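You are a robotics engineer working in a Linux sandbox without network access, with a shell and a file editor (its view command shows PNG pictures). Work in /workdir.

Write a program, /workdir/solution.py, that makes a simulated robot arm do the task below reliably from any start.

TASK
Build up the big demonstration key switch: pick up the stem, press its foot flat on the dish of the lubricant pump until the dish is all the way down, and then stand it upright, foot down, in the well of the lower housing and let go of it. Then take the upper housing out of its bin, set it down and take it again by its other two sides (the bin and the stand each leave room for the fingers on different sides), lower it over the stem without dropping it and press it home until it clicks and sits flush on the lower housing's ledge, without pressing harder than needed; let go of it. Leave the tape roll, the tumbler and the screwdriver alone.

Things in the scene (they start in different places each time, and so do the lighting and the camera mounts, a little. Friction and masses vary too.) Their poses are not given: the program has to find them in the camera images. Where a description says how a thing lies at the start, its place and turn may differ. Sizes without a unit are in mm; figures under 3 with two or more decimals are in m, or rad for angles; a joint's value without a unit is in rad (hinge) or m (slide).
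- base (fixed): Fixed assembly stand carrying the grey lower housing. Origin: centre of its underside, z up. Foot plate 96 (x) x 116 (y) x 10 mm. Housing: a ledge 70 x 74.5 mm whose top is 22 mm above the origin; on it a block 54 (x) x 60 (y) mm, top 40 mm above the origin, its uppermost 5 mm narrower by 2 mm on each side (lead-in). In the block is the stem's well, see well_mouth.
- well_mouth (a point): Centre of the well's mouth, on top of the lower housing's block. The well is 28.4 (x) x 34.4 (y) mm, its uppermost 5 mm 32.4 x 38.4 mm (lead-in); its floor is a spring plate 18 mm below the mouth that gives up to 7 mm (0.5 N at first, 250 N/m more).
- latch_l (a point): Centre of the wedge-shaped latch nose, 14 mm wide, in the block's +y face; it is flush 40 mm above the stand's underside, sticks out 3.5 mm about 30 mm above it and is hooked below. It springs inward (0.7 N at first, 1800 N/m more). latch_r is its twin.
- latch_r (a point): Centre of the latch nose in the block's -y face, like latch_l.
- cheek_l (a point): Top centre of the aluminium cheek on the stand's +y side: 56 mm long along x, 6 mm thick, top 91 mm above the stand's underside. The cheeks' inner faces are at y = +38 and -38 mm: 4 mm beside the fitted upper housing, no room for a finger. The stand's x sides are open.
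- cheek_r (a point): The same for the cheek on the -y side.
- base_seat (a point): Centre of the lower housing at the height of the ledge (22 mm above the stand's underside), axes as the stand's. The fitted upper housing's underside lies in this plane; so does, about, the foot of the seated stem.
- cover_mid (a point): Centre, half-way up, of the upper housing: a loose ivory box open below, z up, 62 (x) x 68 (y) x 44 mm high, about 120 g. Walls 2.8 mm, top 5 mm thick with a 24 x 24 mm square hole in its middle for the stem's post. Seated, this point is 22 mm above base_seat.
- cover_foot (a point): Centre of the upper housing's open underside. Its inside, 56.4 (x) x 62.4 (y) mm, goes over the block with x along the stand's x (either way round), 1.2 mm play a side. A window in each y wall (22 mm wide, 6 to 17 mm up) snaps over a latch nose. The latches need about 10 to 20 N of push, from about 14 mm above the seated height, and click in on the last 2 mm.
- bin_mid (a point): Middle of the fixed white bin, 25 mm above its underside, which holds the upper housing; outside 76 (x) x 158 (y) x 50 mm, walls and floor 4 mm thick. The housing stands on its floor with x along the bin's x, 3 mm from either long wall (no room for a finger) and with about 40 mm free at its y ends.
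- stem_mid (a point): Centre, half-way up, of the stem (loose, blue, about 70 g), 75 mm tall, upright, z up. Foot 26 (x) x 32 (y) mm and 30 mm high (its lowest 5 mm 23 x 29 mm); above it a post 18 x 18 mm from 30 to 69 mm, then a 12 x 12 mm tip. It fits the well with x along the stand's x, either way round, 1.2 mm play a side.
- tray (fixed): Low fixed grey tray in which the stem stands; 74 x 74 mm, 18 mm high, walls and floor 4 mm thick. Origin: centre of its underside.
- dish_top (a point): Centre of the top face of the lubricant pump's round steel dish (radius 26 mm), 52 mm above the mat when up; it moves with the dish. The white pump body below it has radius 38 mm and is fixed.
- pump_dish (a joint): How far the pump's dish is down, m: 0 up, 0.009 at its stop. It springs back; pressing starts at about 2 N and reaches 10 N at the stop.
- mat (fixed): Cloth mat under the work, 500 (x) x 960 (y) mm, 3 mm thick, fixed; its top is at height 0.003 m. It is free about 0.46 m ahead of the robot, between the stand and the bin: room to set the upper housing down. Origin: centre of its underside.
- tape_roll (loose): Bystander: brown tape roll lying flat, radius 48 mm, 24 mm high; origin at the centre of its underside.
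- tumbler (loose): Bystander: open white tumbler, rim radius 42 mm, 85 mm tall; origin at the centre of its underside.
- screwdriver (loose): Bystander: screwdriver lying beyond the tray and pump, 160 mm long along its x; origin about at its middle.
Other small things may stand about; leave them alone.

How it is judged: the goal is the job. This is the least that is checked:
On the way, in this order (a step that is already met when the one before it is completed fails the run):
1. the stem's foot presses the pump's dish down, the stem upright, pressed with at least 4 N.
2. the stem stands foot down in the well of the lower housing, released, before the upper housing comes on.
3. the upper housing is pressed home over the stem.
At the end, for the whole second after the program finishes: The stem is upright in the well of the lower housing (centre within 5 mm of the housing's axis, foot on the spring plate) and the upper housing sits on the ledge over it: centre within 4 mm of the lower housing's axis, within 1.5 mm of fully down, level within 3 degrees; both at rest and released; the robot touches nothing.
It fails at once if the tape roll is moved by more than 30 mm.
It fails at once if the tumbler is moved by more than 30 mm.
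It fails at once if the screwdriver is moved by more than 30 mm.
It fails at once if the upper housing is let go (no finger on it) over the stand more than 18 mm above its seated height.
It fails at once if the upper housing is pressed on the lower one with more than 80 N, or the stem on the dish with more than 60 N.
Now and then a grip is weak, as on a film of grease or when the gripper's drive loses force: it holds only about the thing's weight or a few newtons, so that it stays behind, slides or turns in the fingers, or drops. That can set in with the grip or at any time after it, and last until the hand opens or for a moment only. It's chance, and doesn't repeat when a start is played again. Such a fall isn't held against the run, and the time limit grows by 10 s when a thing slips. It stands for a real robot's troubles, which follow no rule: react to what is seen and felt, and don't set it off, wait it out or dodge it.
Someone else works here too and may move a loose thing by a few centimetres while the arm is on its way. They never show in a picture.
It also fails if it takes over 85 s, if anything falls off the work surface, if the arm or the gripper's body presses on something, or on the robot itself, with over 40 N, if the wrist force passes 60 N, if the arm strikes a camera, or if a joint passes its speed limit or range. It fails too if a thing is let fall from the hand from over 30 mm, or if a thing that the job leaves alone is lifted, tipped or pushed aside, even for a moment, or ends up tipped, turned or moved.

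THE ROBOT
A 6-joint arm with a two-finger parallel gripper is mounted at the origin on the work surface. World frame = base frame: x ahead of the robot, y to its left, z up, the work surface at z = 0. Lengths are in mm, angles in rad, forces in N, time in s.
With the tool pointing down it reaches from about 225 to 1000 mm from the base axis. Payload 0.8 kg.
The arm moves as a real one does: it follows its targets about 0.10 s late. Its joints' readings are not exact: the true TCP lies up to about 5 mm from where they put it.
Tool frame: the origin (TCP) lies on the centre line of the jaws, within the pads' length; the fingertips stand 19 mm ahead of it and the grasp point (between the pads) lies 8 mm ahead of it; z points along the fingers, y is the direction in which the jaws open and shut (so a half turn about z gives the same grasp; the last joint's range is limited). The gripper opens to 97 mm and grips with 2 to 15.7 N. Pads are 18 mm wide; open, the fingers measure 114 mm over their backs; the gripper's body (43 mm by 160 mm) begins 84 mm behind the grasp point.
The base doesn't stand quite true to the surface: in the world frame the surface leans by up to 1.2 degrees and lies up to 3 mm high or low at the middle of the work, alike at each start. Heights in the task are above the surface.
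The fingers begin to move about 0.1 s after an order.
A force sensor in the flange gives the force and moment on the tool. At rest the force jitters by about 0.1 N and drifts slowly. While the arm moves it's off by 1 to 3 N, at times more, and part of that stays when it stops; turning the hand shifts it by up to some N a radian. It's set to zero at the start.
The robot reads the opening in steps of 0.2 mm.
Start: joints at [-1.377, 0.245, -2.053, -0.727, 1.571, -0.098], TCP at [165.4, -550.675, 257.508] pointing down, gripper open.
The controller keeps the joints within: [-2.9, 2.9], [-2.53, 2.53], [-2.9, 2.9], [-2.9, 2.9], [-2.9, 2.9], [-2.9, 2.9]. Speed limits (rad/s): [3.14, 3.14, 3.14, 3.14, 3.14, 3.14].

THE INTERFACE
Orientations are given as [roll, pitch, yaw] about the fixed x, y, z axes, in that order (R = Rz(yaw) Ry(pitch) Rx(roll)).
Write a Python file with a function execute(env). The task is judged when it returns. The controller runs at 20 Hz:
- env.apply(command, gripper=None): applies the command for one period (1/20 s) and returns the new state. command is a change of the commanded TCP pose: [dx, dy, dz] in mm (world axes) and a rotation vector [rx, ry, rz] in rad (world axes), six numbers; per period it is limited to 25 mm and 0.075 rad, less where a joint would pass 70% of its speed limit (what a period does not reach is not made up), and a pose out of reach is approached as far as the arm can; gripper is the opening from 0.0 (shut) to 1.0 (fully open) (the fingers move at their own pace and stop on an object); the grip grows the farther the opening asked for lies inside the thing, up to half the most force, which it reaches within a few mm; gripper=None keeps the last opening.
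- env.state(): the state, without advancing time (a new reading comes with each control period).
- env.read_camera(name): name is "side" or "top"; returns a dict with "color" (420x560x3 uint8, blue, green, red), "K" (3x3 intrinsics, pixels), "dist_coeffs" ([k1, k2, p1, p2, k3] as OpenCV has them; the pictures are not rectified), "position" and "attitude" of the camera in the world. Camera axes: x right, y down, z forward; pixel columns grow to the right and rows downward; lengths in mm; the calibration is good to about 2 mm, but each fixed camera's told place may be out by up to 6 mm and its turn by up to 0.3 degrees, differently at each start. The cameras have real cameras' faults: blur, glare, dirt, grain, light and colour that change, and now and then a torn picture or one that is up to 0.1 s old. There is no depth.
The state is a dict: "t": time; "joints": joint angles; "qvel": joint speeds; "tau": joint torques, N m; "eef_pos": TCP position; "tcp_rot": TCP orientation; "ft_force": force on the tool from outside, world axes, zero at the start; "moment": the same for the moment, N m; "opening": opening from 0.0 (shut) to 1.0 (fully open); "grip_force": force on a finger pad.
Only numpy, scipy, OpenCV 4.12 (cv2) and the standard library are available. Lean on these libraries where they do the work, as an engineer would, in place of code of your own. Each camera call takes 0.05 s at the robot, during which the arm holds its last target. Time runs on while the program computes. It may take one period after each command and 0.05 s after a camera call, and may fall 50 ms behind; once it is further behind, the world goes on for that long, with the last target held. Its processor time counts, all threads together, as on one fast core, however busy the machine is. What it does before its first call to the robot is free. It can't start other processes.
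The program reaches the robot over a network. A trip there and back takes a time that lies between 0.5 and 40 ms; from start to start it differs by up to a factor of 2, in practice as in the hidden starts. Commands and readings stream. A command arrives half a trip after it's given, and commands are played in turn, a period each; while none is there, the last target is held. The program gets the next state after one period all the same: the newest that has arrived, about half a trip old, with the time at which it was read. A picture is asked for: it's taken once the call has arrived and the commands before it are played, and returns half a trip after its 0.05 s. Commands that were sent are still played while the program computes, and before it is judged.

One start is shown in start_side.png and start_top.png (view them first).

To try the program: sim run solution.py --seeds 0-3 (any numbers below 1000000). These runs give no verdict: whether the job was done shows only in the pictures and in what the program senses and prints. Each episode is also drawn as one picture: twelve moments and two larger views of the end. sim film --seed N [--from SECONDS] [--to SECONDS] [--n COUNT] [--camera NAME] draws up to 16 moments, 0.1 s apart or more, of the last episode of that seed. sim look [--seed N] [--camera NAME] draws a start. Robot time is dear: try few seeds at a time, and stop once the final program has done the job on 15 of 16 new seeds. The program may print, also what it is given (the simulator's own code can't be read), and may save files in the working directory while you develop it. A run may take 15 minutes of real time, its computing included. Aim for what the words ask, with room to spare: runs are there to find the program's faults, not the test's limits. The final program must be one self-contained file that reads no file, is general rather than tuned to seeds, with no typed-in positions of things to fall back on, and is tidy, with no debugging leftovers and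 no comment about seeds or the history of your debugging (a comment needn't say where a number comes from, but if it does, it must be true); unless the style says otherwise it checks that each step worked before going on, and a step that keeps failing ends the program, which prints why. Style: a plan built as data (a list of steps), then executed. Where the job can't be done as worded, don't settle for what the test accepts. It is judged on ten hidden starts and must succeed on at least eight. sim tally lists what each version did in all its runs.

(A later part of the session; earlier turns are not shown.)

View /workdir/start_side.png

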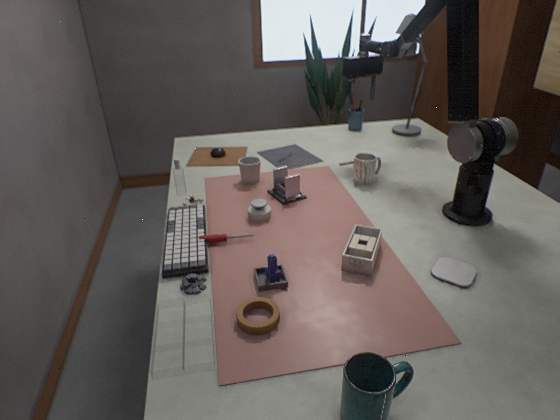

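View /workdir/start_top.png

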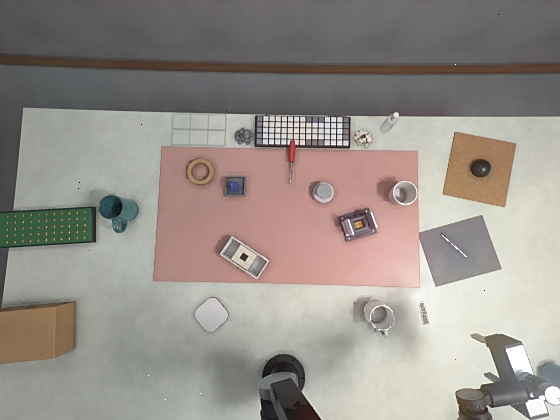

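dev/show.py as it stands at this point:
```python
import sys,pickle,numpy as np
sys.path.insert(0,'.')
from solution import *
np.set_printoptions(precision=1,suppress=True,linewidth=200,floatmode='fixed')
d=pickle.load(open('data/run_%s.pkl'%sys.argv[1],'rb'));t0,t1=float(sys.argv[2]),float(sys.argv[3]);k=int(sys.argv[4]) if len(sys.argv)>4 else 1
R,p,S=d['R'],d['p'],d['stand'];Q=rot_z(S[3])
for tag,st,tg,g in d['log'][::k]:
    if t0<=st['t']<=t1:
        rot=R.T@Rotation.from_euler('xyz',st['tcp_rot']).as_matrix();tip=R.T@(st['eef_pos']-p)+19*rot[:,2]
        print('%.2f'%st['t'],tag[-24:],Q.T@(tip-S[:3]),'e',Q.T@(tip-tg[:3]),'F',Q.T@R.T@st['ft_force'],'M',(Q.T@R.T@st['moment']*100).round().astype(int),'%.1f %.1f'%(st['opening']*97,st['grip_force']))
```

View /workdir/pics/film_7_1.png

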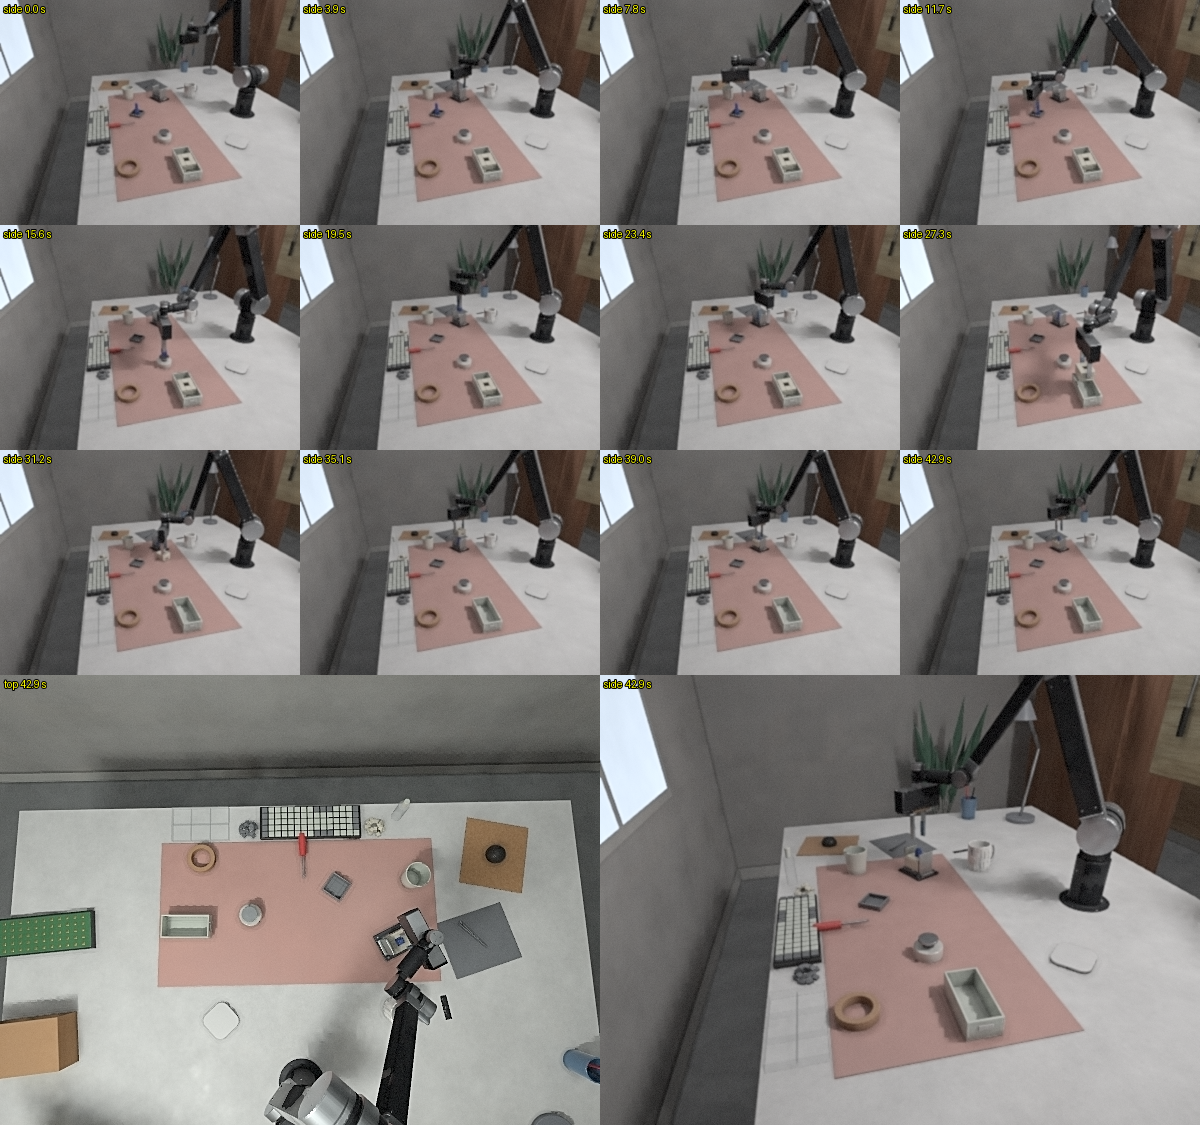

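```bash
cd /workdir; python3 dev/show.py 471584 4.2 8.7 1|cut -c1-150; python3 dev/show.py 471584 24.5 34 1 | grep -B1 -A1 -E "creep.* [3-9]\.[0-9]\] M"; python3 - <<'E'
import pickle,numpy as np
np.set_printoptions(precision=2,suppress=True,linewidth=200)
d=pickle.load(open('data/run_471584.pkl','rb'));print(d['stand'],d['scene'])
for l in d['log'][::20]: print(l[0][:20],round(l[1]['t'],1),l[1]['joints'],l[2])
E
```

```text
4.21 feel_stand/creep [-0.1 14.3 72.0] e [ 1.6 -1.4  1.4] F [ -1.4 -19.7  -0.2] M [-66   5  19] 0.6 0.0
4.26 feel_stand/creep [-0.7 14.5 70.8] e [ 1.0 -2.1  0.2] F [ -0.9 -20.3   0.2] M [-67   3  20] 0.6 0.0
4.31 feel_stand/creep [-1.4 14.9 70.4] e [ 0.2 -2.7 -0.2] F [ -1.6 -19.9  -0.8] M [-68   4  19] 0.6 0.0
4.36 feel_stand/creep [-2.2 15.3 70.0] e [-0.5 -3.3 -0.6] F [ -2.0 -20.3  -0.9] M [-69   5  20] 0.6 0.0
4.41 feel_stand/creep [-2.8 15.8 69.5] e [-1.2 -3.7 -1.1] F [ -2.6 -20.1  -0.6] M [-70   7  19] 0.6 0.0
4.46 feel_stand/creep [-2.9 17.0 69.6] e [-1.2 -3.6 -1.0] F [ -1.5 -19.9  -0.3] M [-69   5  20] 0.6 0.0
4.51 feel_stand/creep [-2.7 18.3 69.8] e [-1.1 -3.2 -0.8] F [ -1.7 -20.4  -0.1] M [-70   5  20] 0.6 0.0
4.56 feel_stand/creep [-2.5 19.7 70.0] e [-0.8 -2.8 -0.6] F [ -1.9 -19.4  -0.5] M [-68   6  19] 0.6 0.0
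4.61 feel_stand/creep [-2.2 21.0 70.3] e [-0.6 -2.4 -0.3] F [ -2.4 -20.1  -0.0] M [-68   7  20] 0.6 0.0
4.66 feel_stand/creep [-2.1 22.2 70.4] e [-0.4 -2.2 -0.2] F [ -1.9 -20.6  -0.3] M [-69   7  20] 0.6 0.0
4.71 feel_stand/creep [-2.0 23.3 70.4] e [-0.3 -2.0 -0.2] F [ -2.1 -20.5   0.3] M [-68   6  20] 0.6 0.0
4.76 feel_stand/creep [-1.9 24.4 70.5] e [-0.2 -1.9 -0.1] F [ -1.8 -20.6  -0.5] M [-69   5  20] 0.6 0.0
4.81 feel_stand/creep [-1.9 25.5 70.5] e [-0.2 -1.9 -0.1] F [ -2.2 -20.8  -0.4] M [-69   7  19] 0.6 0.0
4.86 feel_stand/creep [-1.8 26.5 70.5] e [-0.1 -1.8 -0.1] F [ -1.8 -20.6  -0.5] M [-70   5  20] 0.6 0.0
4.91 feel_stand/creep [-1.8 27.5 70.5] e [-0.1 -1.8 -0.1] F [ -1.6 -20.2  -0.4] M [-69   6  20] 0.6 0.0
4.96 feel_stand/creep [-1.8 28.5 70.5] e [-0.1 -1.7 -0.1] F [ -2.3 -20.2  -0.4] M [-69   7  20] 0.6 0.0
5.01 feel_stand/creep [-1.7 28.9 70.4] e [-0.0 -2.3 -0.2] F [ -3.2 -27.8   4.6] M [-195   32   27] 0.6 3.7
5.06 feel_stand/creep [-1.7 28.9 70.2] e [ 0.0 -0.0 -0.4] F [ -3.6 -29.0   5.4] M [-217   41   28] 0.6 4.4
5.11 feel_stand/follow [-1.6 28.9 70.2] e [ 0.0  1.0 -0.4] F [ -3.5 -28.7   5.3] M [-208   35   28] 0.6 4.1
5.16 feel_stand/follow [-1.6 28.9 70.2] e [ 0.0  1.9 -0.4] F [ -3.6 -28.7   5.1] M [-208   35   27] 0.6 4.1
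5.21 feel_stand/follow [-1.7 28.9 70.2] e [ 0.0  2.9 -0.4] F [ -3.4 -28.5   5.0] M [-208   34   28] 0.6 4.1
5.26 feel_stand/follow [-1.7 28.9 70.2] e [ 0.0  3.9 -0.4] F [ -3.2 -28.6   5.3] M [-208   33   27] 0.6 4.1
5.31 feel_stand/follow [-1.7 28.9 70.1] e [ 0.0  4.9 -0.5] F [ -1.2 -26.0   3.5] M [-164    0   24] 0.6 2.8
5.36 feel_stand/set_gap/wait [-1.9 28.8 69.9] e [-0.3  4.8 -0.7] F [ -1.4 -21.5   0.6] M [-93  -7  20] 0.6 0.7
5.41 feel_stand/set_gap/wait [-2.4 28.6 69.5] e [-0.7  4.6 -1.1] F [ -2.2 -19.9  -0.3] M [-68   5  20] 0.6 0.0
5.46 feel_stand/set_gap/wait [-2.8 28.0 69.0] e [-1.2  4.0 -1.6] F [ -2.1 -20.6   0.1] M [-68   5  19] 3.6 0.0
5.51 feel_stand/set_gap [-3.3 27.4 68.4] e [-1.6  3.4 -2.2] F [ -1.8 -20.4  -0.1] M [-68   5  19] 9.6 0.0
5.56 feel_stand/set_gap [-3.7 26.9 67.9] e [-2.1  2.9 -2.7] F [ -1.8 -19.9   0.2] M [-68   5  19] 16.5 0.0
5.61 feel_stand/set_gap [-3.9 26.4 67.6] e [-2.3  2.4 -3.0] F [ -2.2 -19.6  -0.1] M [-67   6  19] 23.8 0.0
5.66 feel_stand/set_gap [-3.7 25.8 67.8] e [-2.1  1.8 -2.8] F [ -1.8 -19.8  -0.2] M [-68   6  20] 31.3 0.0
5.71 feel_stand/set_gap [-3.4 25.4 68.3] e [-1.7  1.4 -2.3] F [ -1.2 -20.3  -0.0] M [-68   4  20] 38.6 0.0
5.76 feel_stand/set_gap [-2.9 25.2 68.9] e [-1.3  1.2 -1.7] F [ -1.8 -19.9  -0.1] M [-67   6  19] 46.0 0.0
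5.81 feel_stand/set_gap [-2.6 24.9 69.5] e [-0.9  0.9 -1.1] F [ -2.2 -19.3  -0.4] M [-66   7  19] 53.5 0.0
5.86 feel_stand/set_gap [-2.2 24.7 69.9] e [-0.6  0.7 -0.7] F [ -2.0 -19.5  -0.3] M [-66   6  19] 61.0 0.0
5.91 feel_stand/set_gap [-2.0 24.5 70.1] e [-0.4  0.5 -0.5] F [ -1.9 -19.8  -0.3] M [-67   6  20] 68.3 0.0
5.96 feel_stand/set_gap [-1.9 24.4 70.3] e [-0.2  0.4 -0.3] F [ -1.9 -19.8  -0.5] M [-69   5  20] 75.8 0.0
6.01 feel_stand/set_gap [-1.8 24.2 70.4] e [-0.1  0.2 -0.2] F [ -2.1 -19.6  -0.3] M [-67   5  19] 82.9 0.0
6.06 feel_stand/set_gap [-1.7 24.2 70.5] e [-0.0  0.2 -0.1] F [ -2.0 -19.6  -0.4] M [-66   5  19] 86.1 0.0
6.11 feel_stand/follow [-1.7 24.1 70.5] e [-0.0 -3.3 -0.1] F [ -2.1 -19.6  -0.3] M [-66   6  19] 87.3 0.0
6.16 feel_stand/follow [-1.7 24.1 70.5] e [-0.0 -6.7 -0.1] F [ -2.1 -19.5  -0.5] M [-67   6  19] 87.9 0.0
6.21 feel_stand/follow [-1.3 24.6 70.9] e [ 0.3 -9.6  0.3] F [ -2.2 -21.0  -0.8] M [-72   5  19] 87.9 0.0
6.26 feel_stand/follow [-0.3 27.1 72.6] e [  1.3 -10.5   2.0] F [ -2.6 -21.4  -0.2] M [-72   5  20] 88.1 0.0
6.31 feel_stand/follow [ 0.7 31.2 74.1] e [ 2.3 -9.8  3.5] F [ -2.7 -21.1  -0.0] M [-69   6  19] 88.1 0.0
6.36 feel_stand/wait [ 1.1 35.4 74.6] e [ 2.7 -5.6  4.0] F [ -1.8 -20.2   0.0] M [-67   4  20] 88.1 0.0
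6.41 feel_stand/wait [ 1.0 38.4 74.2] e [ 2.7 -2.6  3.6] F [ -2.0 -20.0  -0.1] M [-66   5  19] 88.1 0.0
6.46 feel_stand/set_gap/wait [ 0.5 39.6 73.3] e [ 2.1 -1.4  2.7] F [ -2.1 -20.1  -0.3] M [-67   7  20] 88.1 0.0
6.51 feel_stand/set_gap/wait [-0.2 39.8 72.4] e [ 1.5 -1.2  1.8] F [ -2.7 -20.9  -0.2] M [-68   7  20] 88.1 0.0
6.56 feel_stand/set_gap/wait [-0.7 40.0 71.7] e [ 1.0 -1.0  1.1] F [ -2.3 -21.0  -0.4] M [-68   6  19] 84.8 0.0
6.61 feel_stand/set_gap [-1.1 40.1 71.3] e [ 0.6 -0.9  0.7] F [ -2.1 -20.0  -0.3] M [-68   6  20] 78.9 0.0
6.66 feel_stand/set_gap [-1.4 40.1 70.9] e [ 0.3 -0.9  0.3] F [ -1.9 -19.6   0.1] M [-67   6  19] 72.0 0.0
6.71 feel_stand/set_gap [-1.6 40.2 70.7] e [ 0.1 -0.8  0.1] F [ -2.1 -19.7  -0.2] M [-68   6  19] 64.7 0.0
6.76 feel_stand/set_gap [-0.7 40.2 70.8] e [ 1.0 -0.8  0.2] F [  9.8 -16.6  -5.8] M [   4 -201   37] 57.4 5.7
6.81 feel_stand/set_gap [-0.1 40.2 70.9] e [ 1.6 -0.8  0.3] F [  1.2 -25.0   0.9] M [-152  -54   17] 56.2 7.9
6.86 feel_stand/set_gap [-0.1 40.2 70.9] e [ 1.6 -0.8  0.3] F [ -0.3 -24.5   1.5] M [-142  -36   18] 56.2 7.9
6.91 feel_stand/wait [-0.1 40.2 70.9] e [ 1.5 -0.8  0.3] F [  0.1 -24.5   1.7] M [-150  -48   17] 56.2 7.9
6.96 feel_stand/wait [-0.1 40.2 70.9] e [ 1.6 -0.8  0.3] F [  0.6 -24.6   1.4] M [-152  -55   16] 56.2 7.8
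7.01 feel_stand/wait [-0.1 40.2 70.9] e [ 1.6 -0.8  0.3] F [  0.6 -24.7   1.6] M [-150  -51   17] 56.2 7.9
7.06 feel_stand/wait [-0.1 40.2 70.9] e [ 1.5 -0.8  0.3] F [  0.5 -24.4   1.4] M [-149  -49   17] 56.2 7.9
7.11 feel_stand/wait [-1.2 41.0 70.8] e [ 0.5 -0.0  0.2] F [ -3.1 -19.4  -0.0] M [-65  11  19] 59.5 0.0
7.16 feel_stand/follow [-1.3 41.1 70.8] e [ 0.3  0.1 -1.6] F [ -2.4 -19.6   0.3] M [-67   7  19] 62.5 0.0
7.21 feel_stand/follow [-1.5 40.8 70.6] e [-0.2 -0.2 -5.6] F [ -2.4 -19.7   0.1] M [-66   6  19] 63.7 0.0
7.26 feel_stand/follow [-2.2 40.0 69.9] e [ -1.2  -1.0 -11.9] F [ -2.1 -19.6  -1.1] M [-66   5  19] 64.1 0.0
7.31 feel_stand/follow [-2.8 39.3 71.2] e [ -2.1  -1.7 -16.2] F [ -1.7 -20.0  -1.2] M [-69   5  20] 64.1 0.0
7.36 feel_stand/follow [-2.8 39.5 75.7] e [ -2.4  -1.5 -17.3] F [ -1.8 -19.9  -0.4] M [-67   7  19] 64.3 0.0
7.41 feel_stand/follow [-2.3 40.2 82.4] e [ -2.2  -0.8 -14.4] F [ -2.9 -19.6  -0.2] M [-68   5  20] 64.3 0.0
7.46 feel_stand/follow [-1.7 41.3 89.4] e [-1.7  0.3 -9.2] F [ -2.8 -19.0   0.3] M [-67   6  20] 64.3 0.0
7.51 feel_stand/set_gap/wait [-1.1 42.1 95.0] e [-1.1  1.1 -3.6] F [ -2.6 -19.3   0.0] M [-65   6  19] 64.3 0.0
7.56 feel_stand/set_gap/wait [-0.8 42.6 98.2] e [-0.8  1.6 -0.4] F [ -1.9 -19.3   0.2] M [-67   6  19] 64.3 0.0
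7.61 feel_stand/set_gap/wait [-0.9 42.5 99.0] e [-0.9  1.5  0.4] F [ -2.0 -19.7  -0.6] M [-67   5  20] 61.0 0.0
7.66 feel_stand/set_gap [-1.0 42.4 99.0] e [-1.0  1.4  0.4] F [ -1.9 -19.6  -0.8] M [-67   5  19] 55.1 0.0
7.71 feel_stand/set_gap [-1.0 42.4 99.0] e [-1.0  1.4  0.4] F [ -2.0 -19.5  -0.6] M [-66   5  19] 48.2 0.0
7.76 feel_stand/set_gap [-1.0 42.4 99.0] e [-1.0  1.4  0.4] F [ -1.8 -19.3  -0.7] M [-66   5  19] 42.8 0.0
7.81 feel_stand/set_gap [-1.0 42.4 99.0] e [-1.0  1.4  0.4] F [ -1.6 -19.4  -0.8] M [-65   4  19] 41.1 0.0
7.86 feel_stand/lower/creep [-1.1 42.4 99.0] e [-1.1  1.4  1.1] F [ -1.7 -19.5  -0.5] M [-66   5  19] 40.3 0.0
7.91 feel_stand/lower/creep [-1.1 42.4 99.0] e [-1.1  1.4  1.7] F [ -1.7 -19.4  -0.5] M [-66   5  19] 40.1 0.0
7.96 feel_stand/lower/creep [-1.0 42.4 99.0] e [-1.0  1.4  2.4] F [ -1.7 -19.5  -0.5] M [-65   4  19] 40.1 0.0
8.01 feel_stand/lower/creep [-1.1 42.4 99.0] e [-1.1  1.4  3.1] F [ -1.7 -19.4  -0.3] M [-66   4  19] 40.1 0.0
8.06 feel_stand/lower/creep [-0.9 42.6 99.2] e [-0.9  1.6  4.0] F [ -1.6 -19.2  -0.8] M [-66   3  19] 40.1 0.0
8.11 feel_stand/lower/creep [-0.6 43.0 99.5] e [-0.6  2.0  5.0] F [ -1.7 -19.5  -0.4] M [-66   5  19] 39.9 0.0
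8.16 feel_stand/lower/creep [-0.3 43.2 99.7] e [-0.3  2.2  5.9] F [ -2.0 -19.9  -0.5] M [-67   5  19] 39.9 0.0
8.21 feel_stand/lower/creep [ 0.2 43.3 99.7] e [0.2 2.3 6.6] F [ -2.6 -20.1   0.3] M [-69   6  20] 39.9 0.0
8.26 feel_stand/lower/creep [ 0.6 43.2 98.9] e [0.6 2.2 6.4] F [ -1.6 -20.0  -0.0] M [-68   6  19] 39.9 0.0
8.31 feel_stand/lower/creep [ 0.8 43.1 97.6] e [0.8 2.1 5.9] F [ -2.4 -20.4   0.3] M [-68   8  19] 39.9 0.0
8.36 feel_stand/lower/creep [ 1.0 43.0 96.3] e [1.0 2.0 5.2] F [ -1.7 -21.0   0.1] M [-69   6  20] 39.9 0.0
8.41 feel_stand/lower/creep [ 1.2 42.9 95.0] e [1.2 1.9 4.6] F [ -2.3 -20.1   0.2] M [-67   7  19] 39.9 0.0
8.46 feel_stand/lower/creep [ 1.1 42.6 93.6] e [1.1 1.6 3.9] F [ -2.2 -19.9   0.3] M [-68   6  19] 39.9 0.0
8.51 feel_stand/lower/creep [ 0.8 42.2 92.1] e [0.8 1.2 3.1] F [ -2.4 -18.9  -0.2] M [-66   5  18] 39.9 0.0
8.56 feel_stand/lower/creep [ 0.7 41.9 91.0] e [0.7 0.9 2.7] F [ -4.2 -21.3   7.1] M [-102   30   14] 39.9 3.9
8.61 feel_stand/lower/creep [ 0.8 42.0 91.0] e [ 0.8  1.0 -0.0] F [ -6.5 -25.2   9.2] M [-168   70    6] 39.9 4.4
8.66 hover_over/travel/follow [ 0.8 42.0 90.9] e [ 0.8  1.0 -1.5] F [ -6.7 -25.3  10.1] M [-171   69    6] 39.9 5.3
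25.76 seat_stem/creep [ 3.1  1.9 60.3] e [1.5 1.4 3.4] F [ -2.3 -19.7   0.4] M [-68   7  19] 18.0 8.4
25.81 seat_stem/creep [ 3.2  2.4 59.7] e [1.6 1.8 3.9] F [ -6.9 -22.4   9.4] M [-117   97   19] 18.0 9.3
25.86 seat_stem/creep [ 3.3  2.6 59.6] e [ 1.7  2.1 -0.1] F [ -9.5 -23.7  11.9] M [-146  147   20] 18.0 11.1
--
27.91 seat_stem/creep [-1.5  0.6 60.1] e [0.1 0.0 2.2] F [ -1.4 -20.0  -0.5] M [-67   7  19] 18.0 10.7
27.96 seat_stem/creep [-1.4  0.8 59.3] e [0.2 0.3 2.5] F [ -3.6 -22.2   6.3] M [-109   44   21] 18.0 11.0
28.01 seat_stem/creep [-1.1  1.2 59.2] e [ 0.5  0.7 -0.2] F [ -3.8 -21.8   8.5] M [-106   53   21] 18.0 11.2
28.06 seat_stem/rise_to/follow [-1.1  1.2 59.2] e [ 0.5  0.7 -1.6] F [ -3.2 -21.0   7.3] M [-90  41  20] 18.0 11.1
--
30.11 seat_stem/creep [ 1.0  3.7 60.1] e [1.0 1.6 3.3] F [ -2.1 -20.5  -0.3] M [-68   6  20] 18.0 7.9
30.16 seat_stem/creep [ 1.3  3.9 59.5] e [1.3 1.8 3.7] F [ -3.6 -22.5   7.5] M [-123   42   22] 18.0 8.0
30.21 seat_stem/creep [ 1.5  4.2 59.4] e [ 1.5  2.1 -0.1] F [ -5.6 -24.5  10.1] M [-153   79   25] 18.0 9.3
--
32.01 seat_stem/creep [ 0.2 -1.1 60.1] e [ 0.2 -0.0  2.2] F [ -2.6 -19.6  -0.1] M [-66   6  19] 18.0 9.7
32.06 seat_stem/creep [ 0.3 -0.6 59.5] e [0.3 0.5 2.7] F [ -4.4 -18.9   5.3] M [-63  43  16] 18.0 9.2
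32.11 seat_stem/creep [ 0.4 -0.2 59.2] e [ 0.4  0.9 -0.3] F [ -4.7 -18.9   7.3] M [-63  59  16] 18.0 10.9
32.16 seat_stem/rise_to/follow [ 0.4 -0.2 59.2] e [ 0.4  0.9 -1.7] F [ -4.4 -19.0   7.1] M [-62  52  17] 18.0 10.8
[ 47.53 310.61   4.4    5.8 ] {'stand': array([ 45.46, 310.26,   0.  ,   2.65]), 'bin': array([ -85.6 , -199.84,    0.  ,    3.04]), 'cover': array([ -84.86, -199.81,    4.  ,    3.04]), 'pump': array([-36.04, -11.92,   0.  ,   0.  ]), 'tray': array([53.01, 58.94,  0.  ,  0.56]), 'stem': array([51.42, 52.67,  4.  ,  0.75])}
feel_stand/travel/fo 1.3 [-1.38  0.25 -2.05 -0.73  1.57 -0.1 ] [-401.44 -543.67  234.86   -1.27    0.  ]
feel_stand/travel/fo 2.3 [-0.77  0.03 -2.47 -0.91  1.56 -0.33] [-222.9  -202.6   186.93   -0.34    0.  ]
feel_stand/travel/fo 3.3 [ 0.12  0.35 -2.24 -1.01  1.58 -0.43] [-32.97 160.24 135.95   0.64   0.  ]
feel_stand/creep 4.3 [ 0.39  0.69 -1.83 -0.94  1.59 -0.69] [ 53.86 326.09  75.     1.08   0.  ]
feel_stand/follow 5.3 [ 0.41  0.71 -1.79 -0.92  1.59 -0.68] [ 57.77 333.46  75.     1.08   0.  ]
feel_stand/follow 6.3 [ 0.4   0.7  -1.8  -0.92  1.59 -0.68] [ 63.68 344.61  75.     1.08   0.  ]
feel_stand/follow 7.3 [ 0.42  0.72 -1.77 -0.9   1.59 -0.66] [ 65.86 347.3   86.2    1.08   0.  ]
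feel_stand/lower/cre 8.3 [ 0.42  0.68 -1.75 -0.86  1.59 -0.67] [ 66.74 346.83  96.84   1.08   0.  ]
take_stem/hover_over 9.3 [ 0.31  0.6  -1.85 -0.87  1.59 -0.68] [ 61.4  229.3  118.2    0.95   0.  ]
take_stem/reach_down 10.3 [-0.01  0.58 -2.03 -1.02  1.58 -0.76] [53.39 53.01 88.04  0.75  0.  ]
take_stem/reach_down 11.3 [-0.01  0.67 -2.04 -1.13  1.58 -0.76] [53.39 53.01 41.22  0.75  0.  ]
take_stem/grip/set_g 12.3 [-0.01  0.7  -2.04 -1.16  1.58 -0.76] [53.39 53.01 29.4   0.75  0.  ]
take_stem/follow 13.3 [-0.01  0.7  -2.04 -1.15  1.58 -0.2 ] [53.43 53.01 35.92  0.07  0.  ]
take_stem/grip/set_g 14.3 [-0.01  0.67 -2.04 -1.13  1.58  0.81] [53.49 53.01 44.4  -0.82  0.  ]
take_stem/lower/cree 15.3 [-0.01  0.68 -2.04 -1.14  1.58  0.81] [53.49 53.01 37.4  -0.82  0.  ]
grease_stem/travel/f 16.3 [-0.02  0.54 -2.05 -1.01  1.58  0.8 ] [ 24.45  31.36 102.51  -0.82   0.  ]
grease_stem/lower/cr 17.3 [-0.13  0.47 -2.26 -1.15  1.58  0.69] [-33.63 -11.94  89.55  -0.82   0.  ]
grease_stem 18.3 [-0.13  0.5  -2.26 -1.18  1.58  0.69] [-33.63 -11.94  78.29  -0.82   0.  ]
grease_stem/wait 19.3 [-0.14  0.52 -2.26 -1.2   1.57  0.69] [-33.63 -11.94  73.39  -0.82   0.  ]
seat_stem/travel/fol 20.3 [ 0.01  0.38 -2.17 -0.96  1.58  0.35] [ -7.47  91.88 147.51  -0.21   0.  ]
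seat_stem/travel/fol 21.3 [ 0.35  0.55 -1.86 -0.82  1.59 -0.64] [ 47.19 308.75 145.41   1.07   0.  ]
seat_stem/upward_for 22.3 [ 0.38  0.66 -1.86 -0.94  1.59 -0.7 ] [ 47.77 311.06  84.51   1.08   0.  ]
seat_stem/creep 23.3 [ 0.38  0.69 -1.86 -0.97  1.59 -0.7 ] [ 47.77 311.06  64.78   1.08   0.  ]
seat_stem/settle 24.3 [ 0.38  0.67 -1.86 -0.95  1.59 -0.7 ] [ 49.18 310.31  78.01   1.08   0.  ]
seat_stem/creep 25.3 [ 0.38  0.68 -1.86 -0.96  1.59 -0.71] [ 49.18 310.31  70.68   1.08   0.  ]
seat_stem/follow 26.3 [ 0.38  0.68 -1.86 -0.95  1.59 -0.71] [ 47.49 311.21  78.01   1.08   0.  ]
seat_stem/creep 27.3 [ 0.38  0.67 -1.86 -0.95  1.59 -0.7 ] [ 46.36 311.81  74.87   1.08   0.  ]
seat_stem/rise_to/fo 28.3 [ 0.38  0.69 -1.86 -0.96  1.59 -0.7 ] [ 46.36 311.81  78.01   1.08   0.  ]
seat_stem/upward_for 29.3 [ 0.38  0.67 -1.85 -0.95  1.59 -0.7 ] [ 48.52 312.47  78.01   1.08   0.  ]
seat_stem/rise_to/fo 30.3 [ 0.38  0.7  -1.85 -0.98  1.59 -0.7 ] [ 48.52 312.47  68.13   1.08   0.  ]
seat_stem/creep 31.3 [ 0.38  0.67 -1.86 -0.95  1.59 -0.7 ] [ 47.02 309.64  76.97   1.08   0.  ]
seat_stem/rise_to/fo 32.3 [ 0.38  0.7  -1.87 -0.98  1.59 -0.7 ] [ 47.02 309.64  73.79   1.08   0.  ]
wait 33.3 [ 0.38  0.67 -1.86 -0.95  1.59 -0.7 ] [ 47.02 309.64  78.01   1.08   0.  ]
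```

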